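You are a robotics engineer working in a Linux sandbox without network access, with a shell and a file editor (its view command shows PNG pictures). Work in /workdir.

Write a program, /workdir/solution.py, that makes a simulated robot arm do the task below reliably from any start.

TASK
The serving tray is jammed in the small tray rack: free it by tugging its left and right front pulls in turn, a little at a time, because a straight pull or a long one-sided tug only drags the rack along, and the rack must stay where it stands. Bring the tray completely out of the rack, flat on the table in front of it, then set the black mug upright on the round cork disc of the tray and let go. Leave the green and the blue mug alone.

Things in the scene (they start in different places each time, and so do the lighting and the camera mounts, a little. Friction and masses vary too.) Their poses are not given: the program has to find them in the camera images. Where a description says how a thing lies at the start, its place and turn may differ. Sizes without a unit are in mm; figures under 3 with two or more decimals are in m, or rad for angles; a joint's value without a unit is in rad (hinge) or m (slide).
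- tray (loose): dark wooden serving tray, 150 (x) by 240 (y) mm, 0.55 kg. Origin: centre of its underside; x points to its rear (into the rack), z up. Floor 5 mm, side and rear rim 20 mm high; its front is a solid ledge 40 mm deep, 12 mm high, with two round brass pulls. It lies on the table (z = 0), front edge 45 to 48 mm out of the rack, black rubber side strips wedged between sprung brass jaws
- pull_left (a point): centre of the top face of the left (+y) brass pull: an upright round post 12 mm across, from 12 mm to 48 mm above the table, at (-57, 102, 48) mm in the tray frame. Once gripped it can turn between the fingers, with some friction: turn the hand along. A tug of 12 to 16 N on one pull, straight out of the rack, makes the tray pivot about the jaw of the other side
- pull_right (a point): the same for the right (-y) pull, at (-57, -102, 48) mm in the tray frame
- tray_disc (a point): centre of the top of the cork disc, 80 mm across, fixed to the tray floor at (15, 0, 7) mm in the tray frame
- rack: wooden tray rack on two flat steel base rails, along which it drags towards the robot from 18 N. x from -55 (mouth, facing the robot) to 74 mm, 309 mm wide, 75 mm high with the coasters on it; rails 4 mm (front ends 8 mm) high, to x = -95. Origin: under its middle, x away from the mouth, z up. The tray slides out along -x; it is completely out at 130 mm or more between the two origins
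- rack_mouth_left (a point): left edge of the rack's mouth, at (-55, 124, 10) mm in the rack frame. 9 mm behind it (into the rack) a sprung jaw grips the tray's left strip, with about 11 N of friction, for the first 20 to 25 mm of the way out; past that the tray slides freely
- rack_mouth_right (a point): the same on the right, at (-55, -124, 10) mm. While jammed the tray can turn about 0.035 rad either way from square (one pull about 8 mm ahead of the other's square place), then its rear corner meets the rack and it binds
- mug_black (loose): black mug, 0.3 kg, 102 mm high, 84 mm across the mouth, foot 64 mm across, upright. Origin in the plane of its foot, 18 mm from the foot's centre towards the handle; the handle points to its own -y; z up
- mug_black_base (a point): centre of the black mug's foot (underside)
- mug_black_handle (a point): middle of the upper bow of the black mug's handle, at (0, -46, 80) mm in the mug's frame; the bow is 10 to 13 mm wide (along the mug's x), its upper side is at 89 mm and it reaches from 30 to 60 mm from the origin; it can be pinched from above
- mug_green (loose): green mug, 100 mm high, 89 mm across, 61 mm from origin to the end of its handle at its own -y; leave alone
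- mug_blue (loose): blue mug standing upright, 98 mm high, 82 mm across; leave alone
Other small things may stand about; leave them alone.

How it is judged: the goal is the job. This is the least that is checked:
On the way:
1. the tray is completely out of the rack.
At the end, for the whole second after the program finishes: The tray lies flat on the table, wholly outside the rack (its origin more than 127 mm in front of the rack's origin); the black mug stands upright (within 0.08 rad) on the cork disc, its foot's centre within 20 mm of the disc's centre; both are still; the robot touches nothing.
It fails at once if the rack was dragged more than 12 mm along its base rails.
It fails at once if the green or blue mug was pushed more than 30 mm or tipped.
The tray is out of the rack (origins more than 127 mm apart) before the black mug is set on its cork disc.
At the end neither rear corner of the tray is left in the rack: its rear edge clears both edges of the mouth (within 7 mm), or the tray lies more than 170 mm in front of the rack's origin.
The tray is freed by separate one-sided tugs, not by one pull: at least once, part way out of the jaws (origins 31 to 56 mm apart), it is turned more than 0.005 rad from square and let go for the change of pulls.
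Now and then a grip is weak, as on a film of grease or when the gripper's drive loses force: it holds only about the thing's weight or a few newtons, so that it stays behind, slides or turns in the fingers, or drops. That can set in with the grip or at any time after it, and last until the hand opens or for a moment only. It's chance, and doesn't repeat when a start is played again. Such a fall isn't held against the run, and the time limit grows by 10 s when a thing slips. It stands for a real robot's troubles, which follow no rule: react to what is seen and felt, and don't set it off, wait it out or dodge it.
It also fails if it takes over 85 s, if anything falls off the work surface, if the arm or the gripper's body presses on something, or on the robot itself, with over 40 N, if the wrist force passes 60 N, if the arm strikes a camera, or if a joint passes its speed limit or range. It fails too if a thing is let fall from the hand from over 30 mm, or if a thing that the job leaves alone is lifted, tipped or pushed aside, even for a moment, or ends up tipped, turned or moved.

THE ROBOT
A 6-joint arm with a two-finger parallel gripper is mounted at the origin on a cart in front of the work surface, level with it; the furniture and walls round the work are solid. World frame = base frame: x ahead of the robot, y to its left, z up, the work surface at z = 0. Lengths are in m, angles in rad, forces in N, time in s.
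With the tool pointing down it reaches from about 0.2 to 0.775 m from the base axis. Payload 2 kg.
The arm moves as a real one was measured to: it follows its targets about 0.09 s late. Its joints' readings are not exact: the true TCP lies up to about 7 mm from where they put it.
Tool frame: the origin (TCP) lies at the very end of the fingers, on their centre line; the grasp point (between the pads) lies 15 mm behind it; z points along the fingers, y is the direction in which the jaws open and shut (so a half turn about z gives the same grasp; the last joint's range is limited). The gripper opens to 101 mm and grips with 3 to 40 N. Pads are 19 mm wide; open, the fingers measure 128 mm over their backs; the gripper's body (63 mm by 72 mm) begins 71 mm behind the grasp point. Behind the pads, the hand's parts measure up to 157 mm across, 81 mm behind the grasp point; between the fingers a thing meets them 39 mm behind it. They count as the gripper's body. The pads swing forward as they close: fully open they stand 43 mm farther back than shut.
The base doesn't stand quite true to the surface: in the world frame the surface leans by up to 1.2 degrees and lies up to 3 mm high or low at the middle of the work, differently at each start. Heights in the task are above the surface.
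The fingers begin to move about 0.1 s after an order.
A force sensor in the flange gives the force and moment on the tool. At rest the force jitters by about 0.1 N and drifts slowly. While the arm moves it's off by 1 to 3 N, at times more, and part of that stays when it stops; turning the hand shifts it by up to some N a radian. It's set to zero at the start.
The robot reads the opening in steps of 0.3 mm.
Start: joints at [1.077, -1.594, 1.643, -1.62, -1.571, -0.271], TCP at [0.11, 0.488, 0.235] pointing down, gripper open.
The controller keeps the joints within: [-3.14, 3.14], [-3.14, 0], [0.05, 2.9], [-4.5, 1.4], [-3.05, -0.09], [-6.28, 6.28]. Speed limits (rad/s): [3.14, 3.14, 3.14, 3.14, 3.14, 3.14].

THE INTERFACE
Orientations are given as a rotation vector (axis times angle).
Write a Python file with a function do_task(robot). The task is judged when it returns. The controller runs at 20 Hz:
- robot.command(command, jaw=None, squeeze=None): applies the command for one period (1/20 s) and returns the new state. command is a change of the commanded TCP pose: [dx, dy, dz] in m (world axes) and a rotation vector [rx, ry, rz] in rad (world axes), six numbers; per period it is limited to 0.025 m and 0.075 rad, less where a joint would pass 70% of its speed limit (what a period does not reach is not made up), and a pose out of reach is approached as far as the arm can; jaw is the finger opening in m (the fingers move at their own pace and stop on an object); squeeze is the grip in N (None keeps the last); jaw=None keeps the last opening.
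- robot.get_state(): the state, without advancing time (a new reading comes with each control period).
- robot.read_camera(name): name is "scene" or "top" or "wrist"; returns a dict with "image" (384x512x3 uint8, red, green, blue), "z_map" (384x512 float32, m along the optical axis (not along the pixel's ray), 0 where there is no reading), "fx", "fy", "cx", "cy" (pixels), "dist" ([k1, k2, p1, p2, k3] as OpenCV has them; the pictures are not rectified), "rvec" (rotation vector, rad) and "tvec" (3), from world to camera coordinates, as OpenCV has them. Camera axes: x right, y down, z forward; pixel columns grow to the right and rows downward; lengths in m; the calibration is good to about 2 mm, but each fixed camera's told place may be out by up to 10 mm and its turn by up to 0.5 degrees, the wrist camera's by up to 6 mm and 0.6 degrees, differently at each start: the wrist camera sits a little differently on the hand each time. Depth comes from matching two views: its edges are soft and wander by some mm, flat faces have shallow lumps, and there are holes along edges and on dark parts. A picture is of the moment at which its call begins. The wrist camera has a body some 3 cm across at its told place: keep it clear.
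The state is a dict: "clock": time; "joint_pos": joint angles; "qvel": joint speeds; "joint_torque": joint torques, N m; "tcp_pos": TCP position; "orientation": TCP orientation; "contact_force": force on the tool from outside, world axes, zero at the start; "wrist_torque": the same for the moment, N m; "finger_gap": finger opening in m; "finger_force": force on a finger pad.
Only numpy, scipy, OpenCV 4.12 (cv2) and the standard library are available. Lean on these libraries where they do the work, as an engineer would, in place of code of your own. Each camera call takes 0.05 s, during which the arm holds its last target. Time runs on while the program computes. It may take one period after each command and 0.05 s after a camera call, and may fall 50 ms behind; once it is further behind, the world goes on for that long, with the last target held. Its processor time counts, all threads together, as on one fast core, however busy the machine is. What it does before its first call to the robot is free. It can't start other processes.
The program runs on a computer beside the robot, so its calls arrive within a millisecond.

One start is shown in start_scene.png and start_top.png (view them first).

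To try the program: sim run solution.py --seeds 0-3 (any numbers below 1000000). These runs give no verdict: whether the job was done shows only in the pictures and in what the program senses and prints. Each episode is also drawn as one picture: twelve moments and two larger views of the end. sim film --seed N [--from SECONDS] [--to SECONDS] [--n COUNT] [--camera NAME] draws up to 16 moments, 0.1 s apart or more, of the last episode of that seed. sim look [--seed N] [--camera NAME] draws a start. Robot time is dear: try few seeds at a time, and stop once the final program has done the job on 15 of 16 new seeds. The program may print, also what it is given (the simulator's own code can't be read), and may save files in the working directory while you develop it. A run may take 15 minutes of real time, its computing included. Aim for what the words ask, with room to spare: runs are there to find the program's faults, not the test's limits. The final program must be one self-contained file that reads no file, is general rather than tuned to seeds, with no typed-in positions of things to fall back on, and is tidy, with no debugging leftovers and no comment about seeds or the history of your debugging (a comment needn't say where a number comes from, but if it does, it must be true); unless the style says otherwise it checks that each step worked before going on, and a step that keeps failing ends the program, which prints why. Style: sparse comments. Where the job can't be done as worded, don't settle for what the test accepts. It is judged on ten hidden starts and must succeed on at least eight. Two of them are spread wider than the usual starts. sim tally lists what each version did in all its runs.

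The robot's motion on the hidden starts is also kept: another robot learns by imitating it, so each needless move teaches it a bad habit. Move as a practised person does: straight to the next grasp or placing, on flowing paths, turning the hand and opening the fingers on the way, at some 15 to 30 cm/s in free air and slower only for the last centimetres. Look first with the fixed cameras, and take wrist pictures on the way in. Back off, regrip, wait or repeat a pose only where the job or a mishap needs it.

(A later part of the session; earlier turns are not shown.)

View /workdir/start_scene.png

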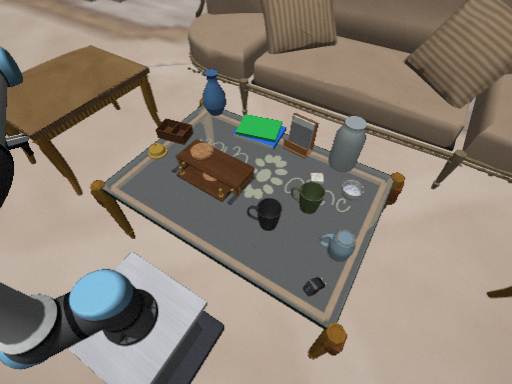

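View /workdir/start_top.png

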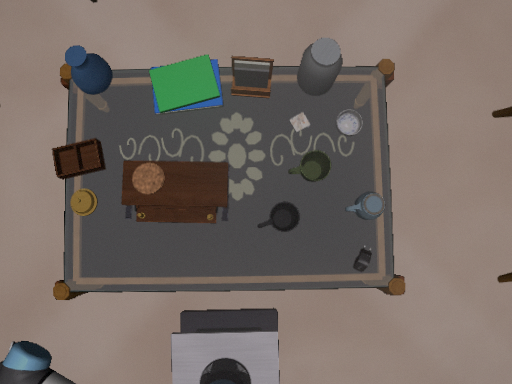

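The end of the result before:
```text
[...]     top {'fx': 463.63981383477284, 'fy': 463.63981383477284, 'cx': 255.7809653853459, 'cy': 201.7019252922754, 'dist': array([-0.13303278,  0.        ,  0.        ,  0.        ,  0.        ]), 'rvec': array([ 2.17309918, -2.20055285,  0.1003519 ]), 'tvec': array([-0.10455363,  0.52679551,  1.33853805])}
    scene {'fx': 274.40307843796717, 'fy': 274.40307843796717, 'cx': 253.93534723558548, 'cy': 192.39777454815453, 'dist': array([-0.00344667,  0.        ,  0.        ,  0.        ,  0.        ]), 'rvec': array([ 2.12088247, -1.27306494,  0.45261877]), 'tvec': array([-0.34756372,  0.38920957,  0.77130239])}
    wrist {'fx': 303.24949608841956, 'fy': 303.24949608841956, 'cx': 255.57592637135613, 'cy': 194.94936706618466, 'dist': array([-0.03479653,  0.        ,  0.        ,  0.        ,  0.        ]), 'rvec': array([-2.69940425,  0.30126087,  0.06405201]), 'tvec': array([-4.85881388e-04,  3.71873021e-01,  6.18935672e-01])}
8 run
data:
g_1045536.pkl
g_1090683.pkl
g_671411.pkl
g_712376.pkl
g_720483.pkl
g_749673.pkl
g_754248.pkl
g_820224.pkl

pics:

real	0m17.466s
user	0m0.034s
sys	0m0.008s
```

```bash
cd /workdir; i=0; for k in 720483 749673 671411 820224 712376 754248 1090683 1045536; do mv data/g_$k.pkl data/s$i.pkl; i=$((i+1)); done
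cat > viz.py <<'E'
import pickle, numpy as np, cv2
from scipy.spatial.transform import Rotation as Ro
def cloud(c):
    K=np.array([[c['fx'],0,c['cx']],[0,c['fy'],c['cy']],[0,0,1]])
    u,v=np.meshgrid(np.arange(512),np.arange(384))
    p=cv2.undistortPoints(np.stack([u,v],-1).reshape(-1,1,2).astype(np.float32),K,c['dist']).reshape(384,512,2)
    P=np.dstack([p,np.ones((384,512))])*c['z_map'][...,None]
    R=cv2.Rodrigues(c['rvec'])[0]
    return (P-c['tvec'])@R
def hm(c,lo=-.02,hi=.12):
    z=cloud(c)[...,2]
    im=cv2.applyColorMap(np.clip((z-lo)/(hi-lo)*255,0,255).astype(np.uint8),cv2.COLORMAP_TURBO); im[c['z_map']==0]=0
    return im
if __name__=='__main__':
    D=[pickle.load(open(f'data/s{i}.pkl','rb')) for i in range(8)]
    t=[cv2.resize(d['top']['image'][40:320,40:420,::-1],None,fx=1.3,fy=1.3) for d in D]
    cv2.imwrite('a.png',np.vstack([np.hstack(t[:4]),np.hstack(t[4:])]))
    d=D[0]
    f=lambda a:cv2.resize(a,None,fx=3,fy=3,interpolation=cv2.INTER_NEAREST)
    cv2.imwrite('b.png',np.vstack([np.hstack([f(d[n]['image'][100:280,100:400,::-1]),f(hm(d[n])[100:280,100:400])]) for n in('top','scene')]))
    for n in('top','scene','wrist'):
        R=cv2.Rodrigues(d[n]['rvec'])[0]; print(n,-R.T@d[n]['tvec'])
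    s=d['state'];Rt=Ro.from_rotvec(s['orientation']).as_matrix()
    print(Rt, Rt.T@(-R.T@d[n]['tvec']-s['tcp_pos']), Rt.T@R.T)
    cv2.imwrite('c.png',d['wrist']['image'][...,::-1])
E
python3 viz.py
```

View /workdir/a.png

View /workdir/b.png

View /workdir/c.png

```text
top [ 0.43666619 -0.08563421  1.39064678]
scene [ 0.00703317 -0.43078948  0.84083602]
wrist [0.13113664 0.58027695 0.40920196]
[[ 2.20973299e-01  9.75279858e-01  1.06668278e-05]
 [ 9.75279858e-01 -2.20973299e-01  1.20565575e-05]
 [ 1.41156018e-05  7.73896500e-06 -1.00000000e+00]] [ 0.09491516 -0.00031975 -0.17420086] [[ 7.26538052e-04 -9.10105302e-01 -4.14376412e-01]
 [ 9.99999319e-01  2.82957389e-04  1.13186109e-03]
 [-9.12861913e-04 -4.14376953e-01  9.10104888e-01]]
```

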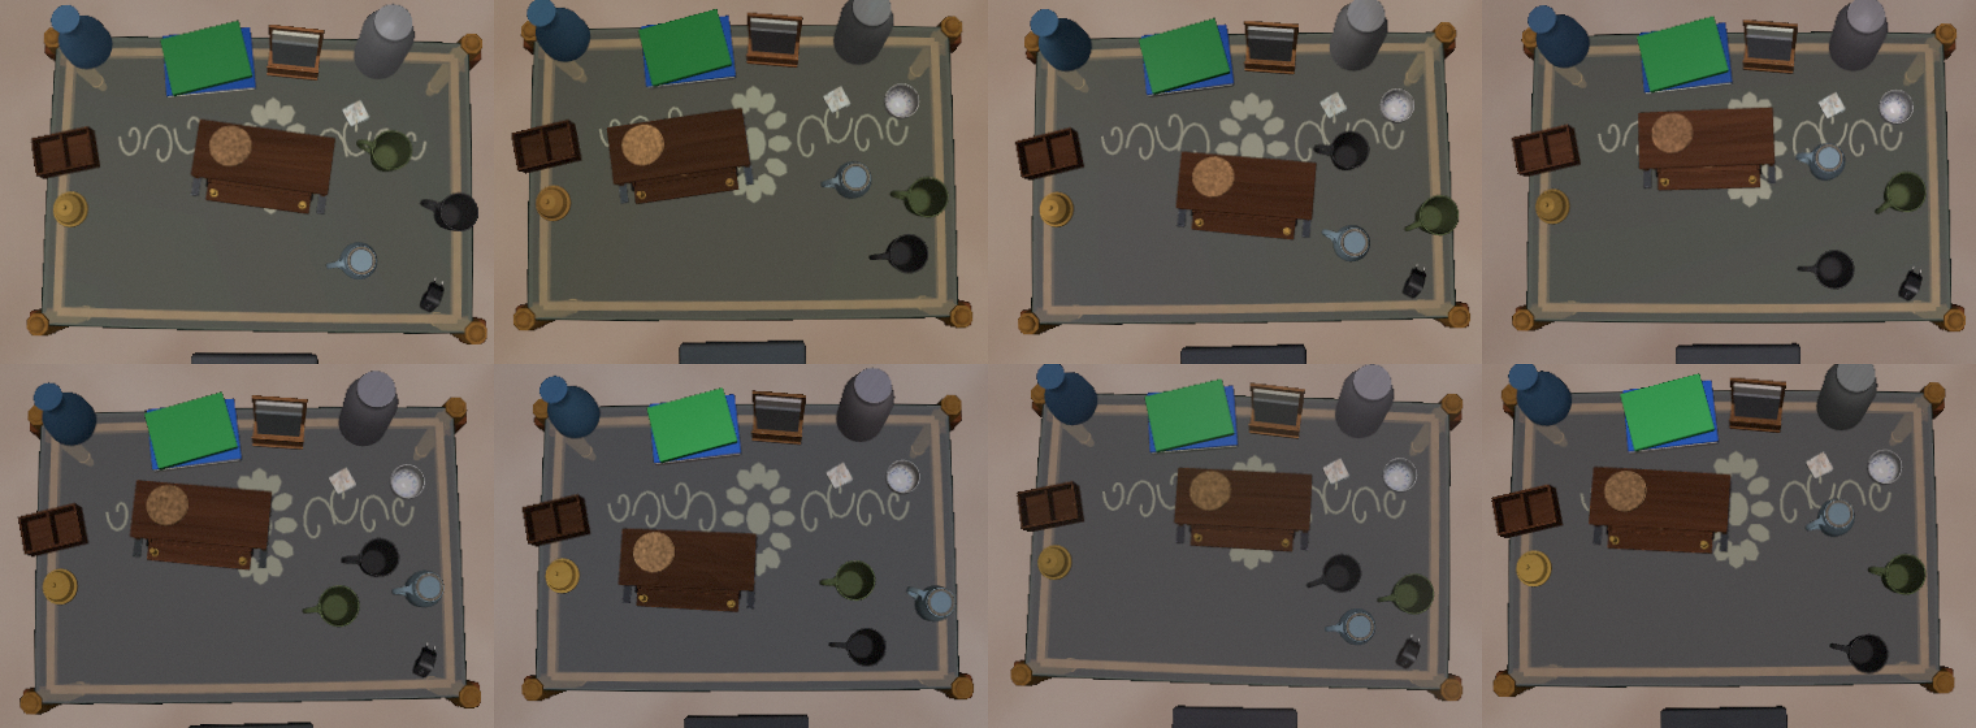

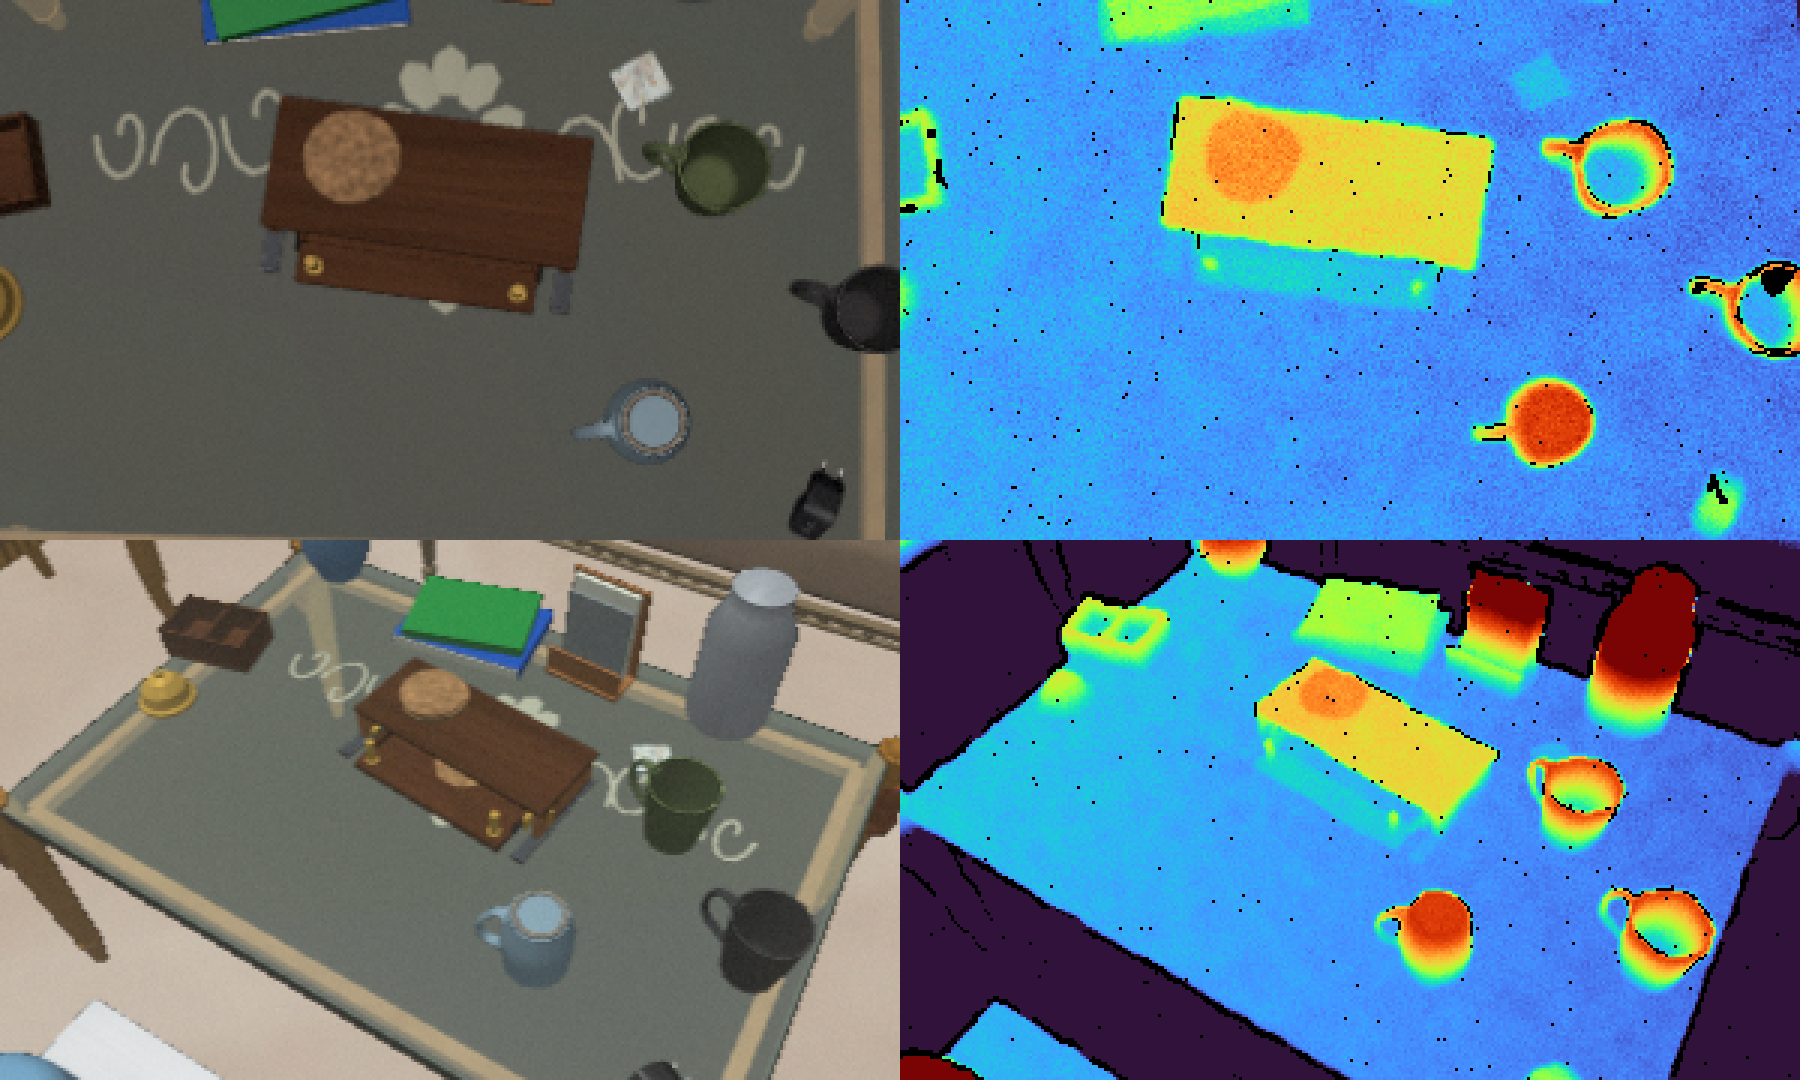

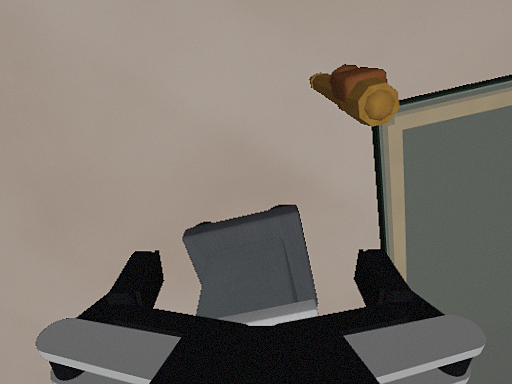

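```bash
cd /workdir; cat > base.py <<'E'
import cv2
import numpy as np
from scipy import ndimage
from scipy.optimize import least_squares
from scipy.spatial.transform import Rotation

DT = 0.05
UP = np.array([0.0, 0.0, 1.0])
cv2.setNumThreads(1)

class Failure(Exception):
    pass

def unit(v):
    return v / np.linalg.norm(v)

def wrap(a):
    return (a + np.pi) % (2 * np.pi) - np.pi

class View:
    rays_of = {}
    def __init__(self, name, shot):
        self.rgb, self.depth = shot["image"], shot["z_map"]
        self.K = np.array([[shot["fx"], 0, shot["cx"]], [0, shot["fy"], shot["cy"]], [0, 0, 1]])
        self.dist = np.asarray(shot["dist"], float)
        self.R = Rotation.from_rotvec(shot["rvec"]).as_matrix().T
        self.eye = -self.R @ shot["tvec"]
        if name not in self.rays_of:
            v, u = np.indices(self.depth.shape)
            xy = cv2.undistortPoints(np.stack([u, v], -1).reshape(-1, 1, 2).astype(np.float32), self.K, self.dist)
            self.rays_of[name] = np.dstack([xy.reshape(*u.shape, 2), np.ones(u.shape, np.float32)])
        self.rays = self.rays_of[name]
    def points(self):
        return (self.rays * self.depth[..., None]) @ self.R.T.astype(np.float32) + self.eye.astype(np.float32)

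def fit_table(p):
    keep = np.abs(p[:, 2]) < 0.035
    A = np.c_[p[:, :2], np.ones(len(p))]
    for band in (0.015, 0.008, 0.005, 0.004):
        plane = np.linalg.lstsq(A[keep], p[keep, 2], rcond=None)[0]
        keep = np.abs(p[:, 2] - A @ plane) < band
    return plane
E
cat > t1.py <<'E'
from base import *
import pickle
np.set_printoptions(precision=4,suppress=True,linewidth=170)
for i in range(8):
    d=pickle.load(open(f'data/s{i}.pkl','rb'))
    for n in ('top','scene'):
        v=View(n,d[n]);P=v.points();ok=(v.depth>0)&(P[...,0]>.24)&(np.hypot(P[...,0],P[...,1])<.9)
        pl=fit_table(P[ok][::5]);h=P[...,2]-P[...,:2]@pl[:2]-pl[2]
        print(i,n,pl,pl@[.5,0,1])
        lab,k=ndimage.label(ok&(h>.05))
        for j in range(1,k+1):
            m=lab==j
            if m.sum()<100: continue
            c,s,a=cv2.minAreaRect(P[m][:,:2]*1000)
            if c[0]<720 and c[1]<330 and (i<2 or max(s)>250): print('   ',m.sum(),np.round([*c,*s,a],1),np.percentile(h[m],[50,95]),np.median(v.rgb[m],0))
    v=View('wrist',d['wrist']);s=d['state'];Rt=Rotation.from_rotvec(s['orientation']).as_matrix()
ims=[pickle.load(open(f'data/s{i}.pkl','rb'))['wrist'] for i in range(4)]
cv2.imwrite('a.png',cv2.resize(np.vstack([np.hstack([(255*(w['image'][230:,:,::-1]/255)**.5).astype(np.uint8),cv2.applyColorMap(np.clip(w['z_map'][230:]*1200,0,255).astype(np.uint8),cv2.COLORMAP_TURBO)]) for w in ims]),None,fx=1.7,fy=1.7))
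E
python3 t1.py
```

View /workdir/a.png

```text
0 top [-0.0012  0.0121  0.008 ] 0.0073761494654455305
    4405 [671.7 -32.2 307.2 131.   81.1] [0.0603 0.0754] [67. 41. 27.]
    437 [ 683.9 -307.7   88.5  111.3   18. ] [0.0739 0.0899] [43. 48. 32.]
    166 [ 543.5 -491.5   28.5   74.1   87.9] [0.0749 0.0901] [26. 25. 25.]
    136 [ 541.8 -421.1   72.2   52.2    4.6] [0.0771 0.0911] [35.  33.5 33.5]
    663 [ 433.3 -238.2   81.1   97.    42.5] [0.0925 0.0993] [ 99. 100.  98.]
0 scene [-0.0051  0.0182  0.0121] 0.009584704754472855
    1847 [663.3 -35.4 308.4 136.2  81.6] [0.0599 0.0745] [87. 61. 43.]
    482 [ 685.2 -307.   124.5   95.3   43.2] [0.0784 0.0941] [57. 64. 47.]
    566 [ 540.6 -451.6  100.   117.8    7.3] [0.0792 0.0965] [49. 49. 46.]
    533 [ 431.  -242.3   90.6   86.4   56.6] [0.0895 0.0973] [113. 123. 120.]
1 top [-0.0183  0.0052  0.0066] -0.0025600605863792623
    4345 [662.4 129.3 129.3 304.2   6.9] [0.0604 0.0746] [58. 36. 23.]
    642 [ 584.3 -253.3   94.3   77.7   59.9] [0.0921 0.0995] [93.  93.  84.5]
    388 [ 532.  -411.6   88.4  109.7   24.1] [0.0756 0.09  ] [31. 33. 22.]
    319 [ 406.8 -368.5   84.7  102.2   41.3] [0.0745 0.0901] [19. 18. 18.]
1 scene [-0.0135  0.0041  0.0029] -0.0038448295344641337
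    1662 [675.3 123.5 139.4 314.    7.5] [0.0602 0.0744] [83. 52. 32.]
    471 [ 587.2 -264.2   76.1   96.3   29.7] [0.0893 0.0971] [101. 115. 114.]
    539 [ 549.7 -416.6   98.8  117.7   17.6] [0.0778 0.0945] [46. 53. 33.]
    471 [ 429.6 -370.9  100.4  102.3   53.3] [0.0818 0.0964] [32. 32. 31.]
2 top [0.0071 0.0169 0.0069] 0.010495473431436916
    4342 [595.1 -34.2 304.6 131.   83.1] [0.0604 0.0756] [65. 39. 25.]
2 scene [ 0.0058  0.0216 -0.0064] -0.003488903267948768
    2026 [585.4 -23.  314.6 134.7  83.8] [0.0602 0.0749] [87. 54. 35.]
3 top [ 0.0182 -0.     -0.0078] 0.0013302333707821004
    4228 [692.9  39.6 129.4 308.7   1.2] [0.0597 0.0753] [74. 45. 31.]
3 scene [ 0.0248  0.0022 -0.017 ] -0.004624615557972476
    1644 [695.7  53.3 136.2 314.3   0.4] [0.0597 0.0747] [88. 56. 37.]
4 top [-0.0128 -0.0015  0.0021] -0.004309359897365337
    4302 [695.2  86.1 306.2 131.   84.4] [0.0599 0.0755] [63. 38. 25.]
4 scene [-0.0146 -0.0051  0.0101] 0.002771954582927238
    1639 [695.1  86.6 316.4 135.4  84.5] [0.0598 0.0739] [86. 58. 42.]
5 top [-0.0001  0.0177 -0.0036] -0.003677916066796228
    4245 [580.8 111.3 310.  130.6  86.6] [0.0603 0.0767] [56. 34. 23.]
5 scene [-0.003   0.0136 -0.0006] -0.0021474050531704995
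    1896 [578.4 114.3 315.4 136.   86.8] [0.0603 0.0748] [74. 48. 31.]
6 top [-0.0108 -0.0014  0.0087] 0.0033178562783686147
    4150 [699.1 -32.1 309.6 130.   87.2] [0.0603 0.0747] [62. 42. 30.]
6 scene [-0.0086  0.0062  0.0168] 0.012496380446382831
    1756 [704.1 -20.7 306.3 137.4  88.8] [0.0593 0.0751] [74. 51. 35.]
7 top [ 0.0159  0.0159 -0.0081] -0.0001433363199448926
    4364 [695.1 119.5 306.3 130.7  85.8] [0.0602 0.0761] [62. 37. 24.]
7 scene [ 0.0081  0.0191 -0.001 ] 0.0030415486221409575
    1537 [692.3 117.9 311.  136.7  84.9] [0.0594 0.0751] [85. 56. 38.]
```

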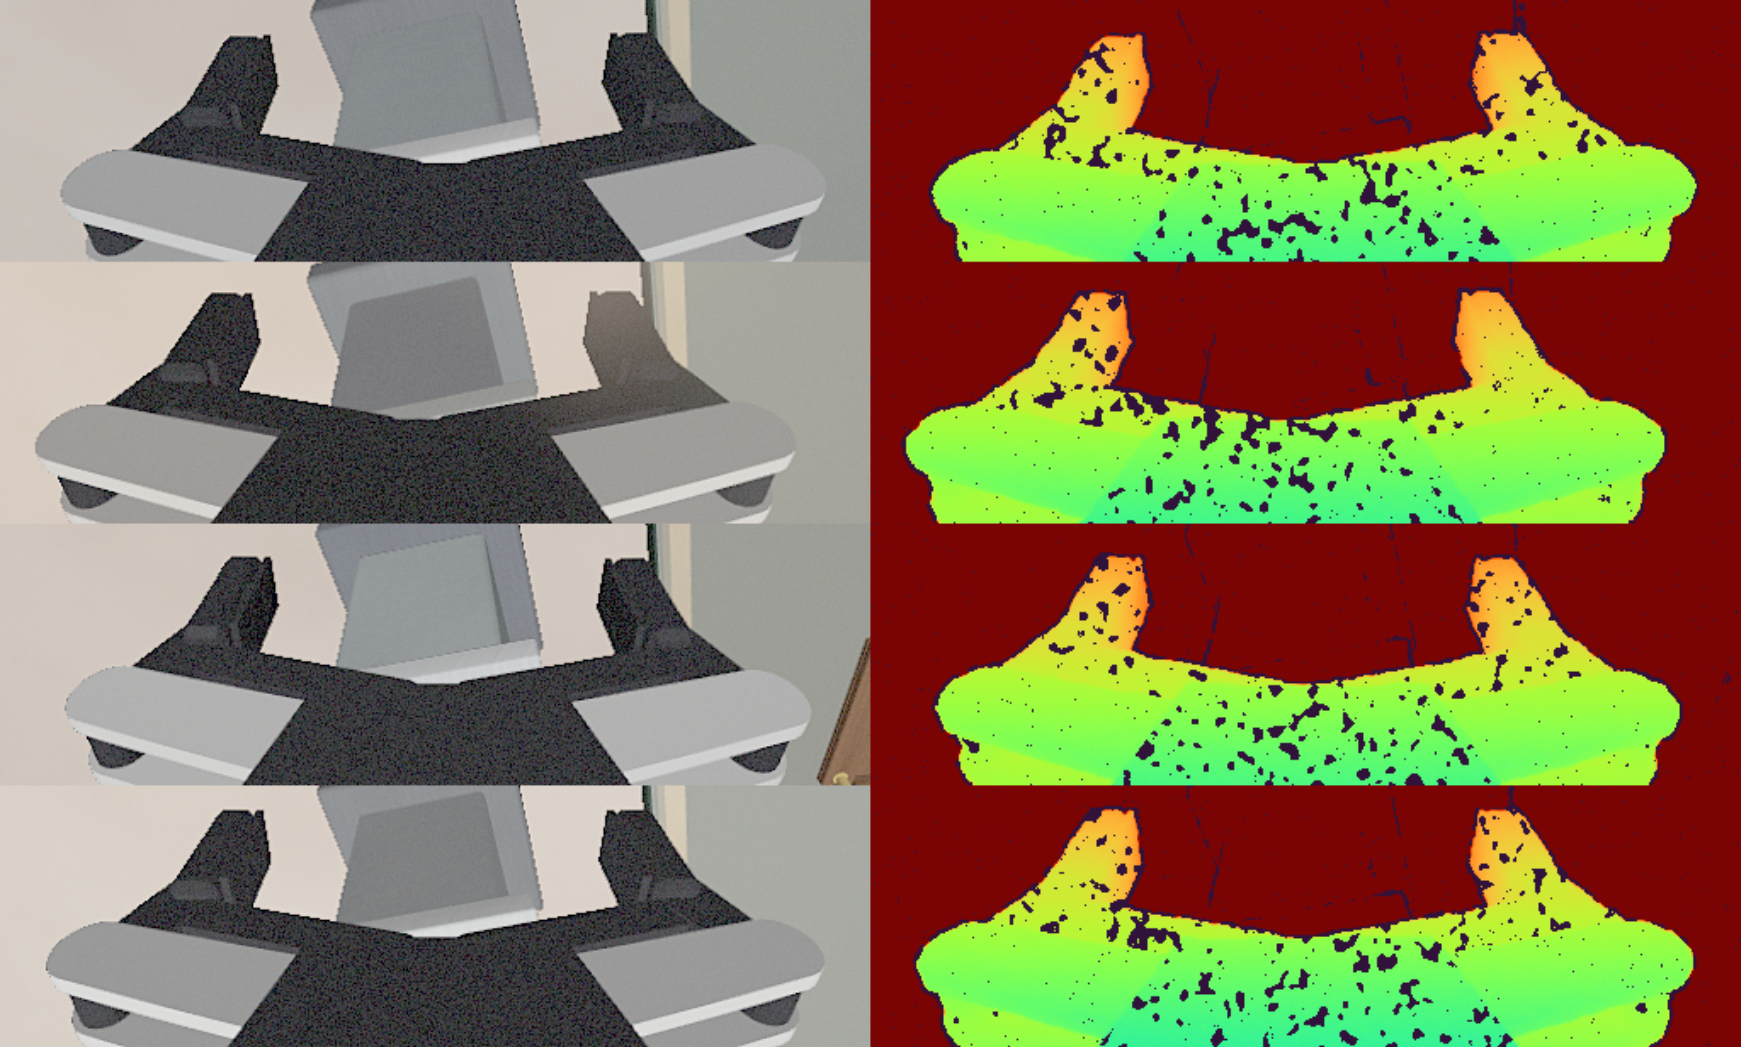

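```bash
cd /workdir; cat > t2.py <<'E'
from base import *
import pickle
np.set_printoptions(precision=1,suppress=True,linewidth=170)
rows=[]
for i in range(8):
    d=pickle.load(open(f'data/s{i}.pkl','rb'))
    v=View('wrist',d['wrist']);s=d['state'];Rt=Rotation.from_rotvec(s['orientation']).as_matrix()
    P=(v.points()-s['tcp_pos'])@Rt*1000
    m=(v.depth>0)&(v.depth<.2)
    p=P[m];c=v.rgb[m]
    im=np.full((440,1100,3),(200,255,255),np.uint8)
    for q,cc in zip(p,c):
        r=int((q[2]+130)*4)
        if 0<=r<440:
            im[r,np.clip(int((q[1]+100)*4),0,799)]=cc; im[r,np.clip(int(q[0]*4+950),0,1099)]=cc
    im[:,400]=im[:,950]=(0,0,255); im[(130-43)*4]=(0,0,255)
    rows.append(im)
    g=ndimage.binary_erosion(m&(v.rgb.min(2)>55),iterations=3)
    out=[]
    for sg in(-1,1):
        f=p[(p[:,2]>-65)&(p[:,1]*sg>0)]
        gg=P[g&(P[...,1]*sg>0)&(P[...,2]<-80)]
        out+=[np.percentile(f[:,2],99),*np.median(f,0)[:2],np.percentile(f[:,0],80),*np.median(gg,0)]
    print(i,np.array(out))
cv2.imwrite('a.png',np.vstack([np.hstack(rows[0:2]),np.hstack(rows[2:4]),np.hstack(rows[4:6])]))
E
python3 t2.py
```

View /workdir/a.png

```text
0 [ -23.5    3.9  -50.     6.9    7.2  -50.8 -105.1  -31.7    6.    54.3    7.5    7.4   54.4 -104.3]
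1 [ -28.9    5.2  -56.9    7.8    7.9  -57.  -104.4  -32.4    6.9   48.6    8.2    8.2   48.  -104.1]
2 [ -26.2    3.9  -51.8    6.     5.9  -52.1 -102.8  -25.3    4.7   53.9    5.8    5.6   52.5 -103.1]
3 [ -24.6    9.2  -52.1   10.8   10.9  -53.2 -105.6  -22.7    9.3   53.    11.    11.    52.1 -105.6]
4 [-19.8   9.2 -52.8  10.6  10.5 -51.9 -99.6 -22.7  10.   52.   11.4  11.1  52.4 -99.1]
5 [ -16.6   12.4  -51.4   14.1   13.8  -51.8 -100.6  -23.4   12.3   53.5   14.    13.5   53.3 -100.6]
6 [ -19.2    7.8  -50.7   10.6   10.8  -50.4 -107.   -25.4    8.7   54.3   10.9   11.    54.5 -107.1]
7 [ -23.3    7.4  -54.1    9.7   10.   -55.1 -104.6  -25.6    8.5   50.2   10.7   10.8   51.6 -104.9]
```

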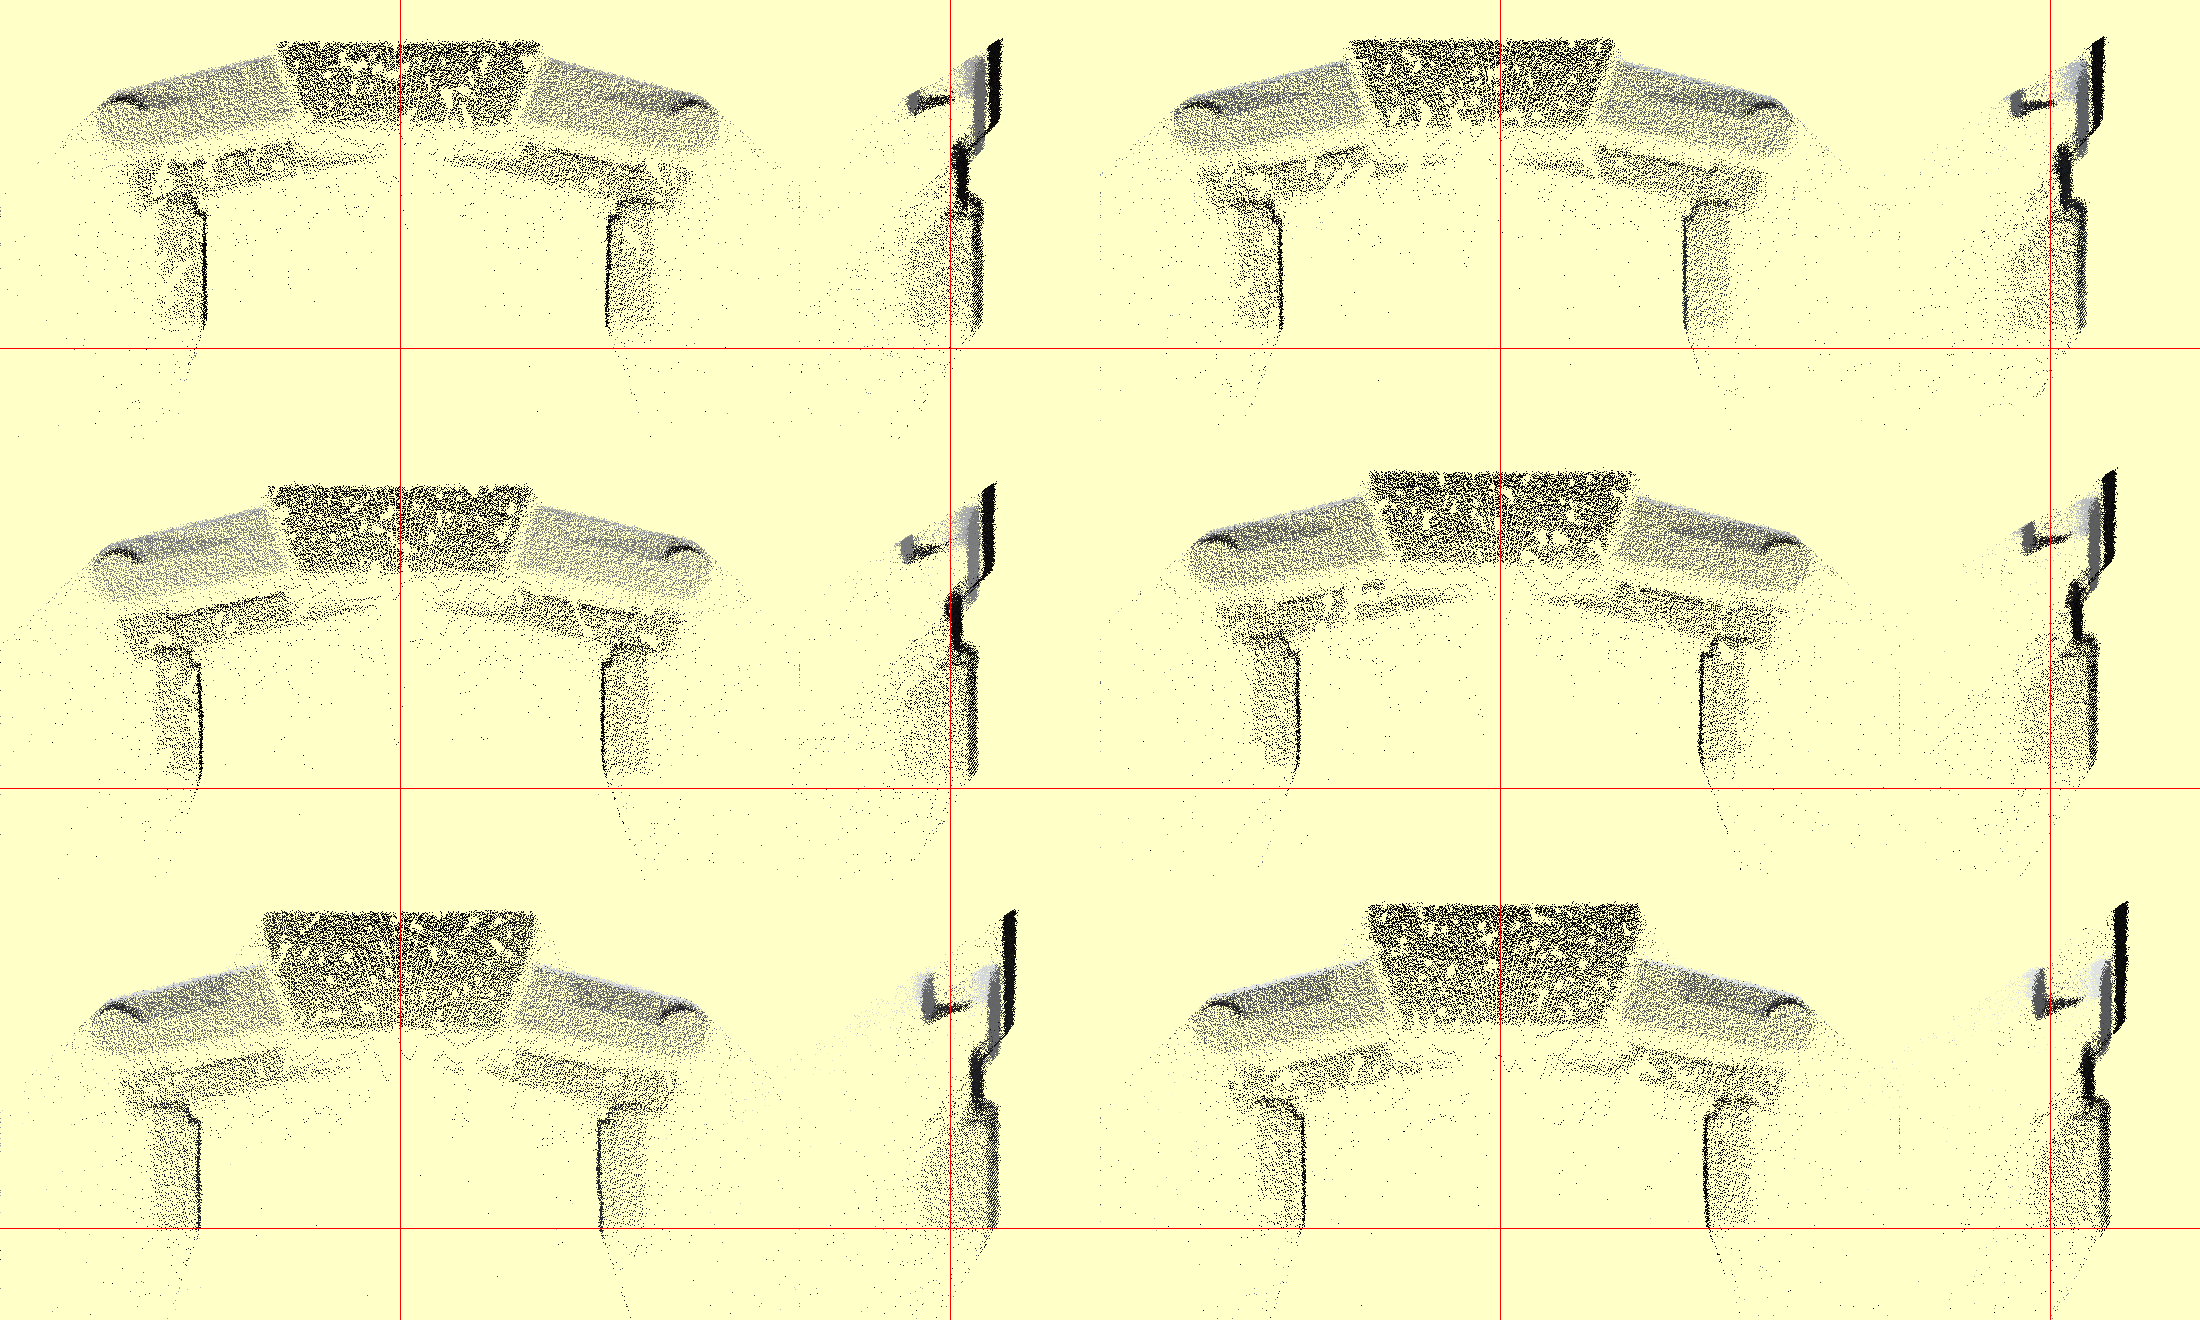

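```bash
cd /workdir; cat > log.py <<'E'
import pickle, numpy as np
class Rec:
    def __init__(s,r): s.r=r; s.log=[]; s.pics=[]; s.cmd=np.zeros(6); s.jaw=None
    def get_state(s): return s.r.get_state()
    def command(s,c,jaw=None,squeeze=None):
        st=s.r.command(c,jaw=jaw,squeeze=squeeze); s.cmd=s.cmd+c
        if jaw is not None: s.jaw=jaw
        s.log.append(dict(st,cmd=s.cmd,jaw=s.jaw)); return st
    def read_camera(s,n):
        st=s.r.get_state(); c=s.r.read_camera(n); s.pics.append((n,c,st)); return c
    def save(s):
        k=int(abs([c for n,c,_ in s.pics if n=='top'][0]['tvec'][0])*1e7)
        pickle.dump((s.log,s.pics),open(f'/workdir/data/r_{k}.pkl','wb')); print('KEY',k)
E
cat > run.sh <<'E'
#!/bin/bash
# usage: run.sh seeds files...
s=$1; shift
cat "$@" log.py > dev.py
cat >> dev.py <<'F'

_do=do_task
def do_task(robot):
    r=Rec(robot)
    try: _do(r)
    finally:
        print('end',r.get_state()['clock']); r.read_camera('top'); r.read_camera('scene'); r.read_camera('wrist'); r.save()
F
sim run dev.py --seeds $s | tee out.txt
awk '/^seed/{s=$2;sub(":","",s)} /KEY/{system("mv data/r_"$2".pkl data/r"s".pkl")}' out.txt
E
chmod +x run.sh
cat > e1.py <<'E'

class Arm:
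    def __init__(self, robot):
        self.robot = robot
        self.state = robot.get_state()
        x = Rotation.from_rotvec(self.state["orientation"]).as_matrix()[:, 0]
        self.goal = np.r_[self.state["tcp_pos"], np.arctan2(x[1], x[0])]
        self.strokes = []
        self.jaw = None; self.squeeze=None
    def to(self,pose,T):
        d=np.array(pose)-self.goal; self.goal=self.goal+d
        s=np.linspace(0,1,max(1,round(T/DT))+1)
        self.strokes.append(list(np.diff(s**3*(10-15*s+6*s*s))[:,None]*d))
    def step(self):
        d=sum((s.pop(0) for s in self.strokes),np.zeros(4)); self.strokes=[s for s in self.strokes if s]
        self.state=self.robot.command(np.r_[d[:3],0,0,d[3]],jaw=self.jaw,squeeze=self.squeeze)
    def run(self,T):
        for _ in range(round(T/DT)): self.step()
def do_task(robot):
    a=Arm(robot)
    robot.read_camera('wrist')
    v=View('top',robot.read_camera('top'));P=v.points();ok=(v.depth>0)&(P[...,0]>.24)&(np.hypot(P[...,0],P[...,1])<.9)
    pl=fit_table(P[ok][::5]);h=P[...,2]-P[...,:2]@pl[:2]-pl[2]
    lab,k=ndimage.label(ndimage.binary_dilation(ok&(h>.05)))
    best=999
    for j in range(1,k+1):
        m=(lab==j)&ok&(h>.05)
        if m.sum()<100: continue
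        r=cv2.minAreaRect(P[m][:,:2]*1000)
        if max(r[1])>280: c=np.array(r[0])/1000; yaw=np.radians((r[2]+45)%90-45)
        elif np.median(v.rgb[m])<best: best=np.median(v.rgb[m]); mug=np.array(r[0])/1000
    ex=np.array([np.cos(yaw),np.sin(yaw)]);ey=np.array([-ex[1],ex[0]])
    a.jaw=.034
    a.to([*(c-.093*ex+.102*ey),.09,yaw],3);a.run(2.0)
    for i in range(3): robot.read_camera('wrist');a.run(.3)
    a.run(.3);robot.read_camera('wrist')
    a.to([*(c-.093*ex-.102*ey),.07,yaw],1.4);a.run(.75);robot.read_camera('wrist');a.run(.9);robot.read_camera('wrist')
    a.jaw=.101
    a.to(a.goal+[0,0,.08,0],.7);a.run(.5);a.to([*mug,.12,-1.2],2.5);a.run(1.7);robot.read_camera('wrist');a.run(1);robot.read_camera('wrist')
E
./run.sh 0-2 base.py e1.py
cat > show.py <<'E'
import pickle,sys,cv2,numpy as np
from viz import hm
log,pics=pickle.load(open(f'data/r{sys.argv[1]}.pkl','rb'))
t=[]
for n,c,s in pics:
    if n=='wrist':
        im=c['image'][...,::-1].copy();cv2.putText(im,'%.2f'%s['clock'],(5,20),0,.6,(255,255,255));t.append(im)
t=t[1:]
while len(t)%4:t.append(t[0]*0)
cv2.imwrite('a.png',np.vstack([np.hstack(t[i:i+4]) for i in range(0,len(t),4)]))
E
python3 show.py 1; ls pics
```

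View /workdir/a.png

```text
seed 0: ran (10.0 s)
  peaks (forces smoothed over 0.04 s; joint_speed as a share of its limit): {'wrist_N': 3.07, 'joint_speed': 0.27}
  printed:
    end 8.55
    KEY 720483
seed 1: ran (10.0 s)
  peaks (forces smoothed over 0.04 s; joint_speed as a share of its limit): {'wrist_N': 2.57, 'joint_speed': 0.2}
  printed:
    end 8.55
    KEY 749673
seed 2: ran (10.0 s)
  peaks (forces smoothed over 0.04 s; joint_speed as a share of its limit): {'wrist_N': 2.78, 'joint_speed': 0.27}
  printed:
    end 8.55
    KEY 671411
seed 0 drawn, picture: /workdir/pics/film_11_0.png
seed 1 drawn, picture: /workdir/pics/film_11_1.png
seed 2 drawn, picture: /workdir/pics/film_11_2.png
3 run
film_11_0.png
film_11_1.png
film_11_2.png
```

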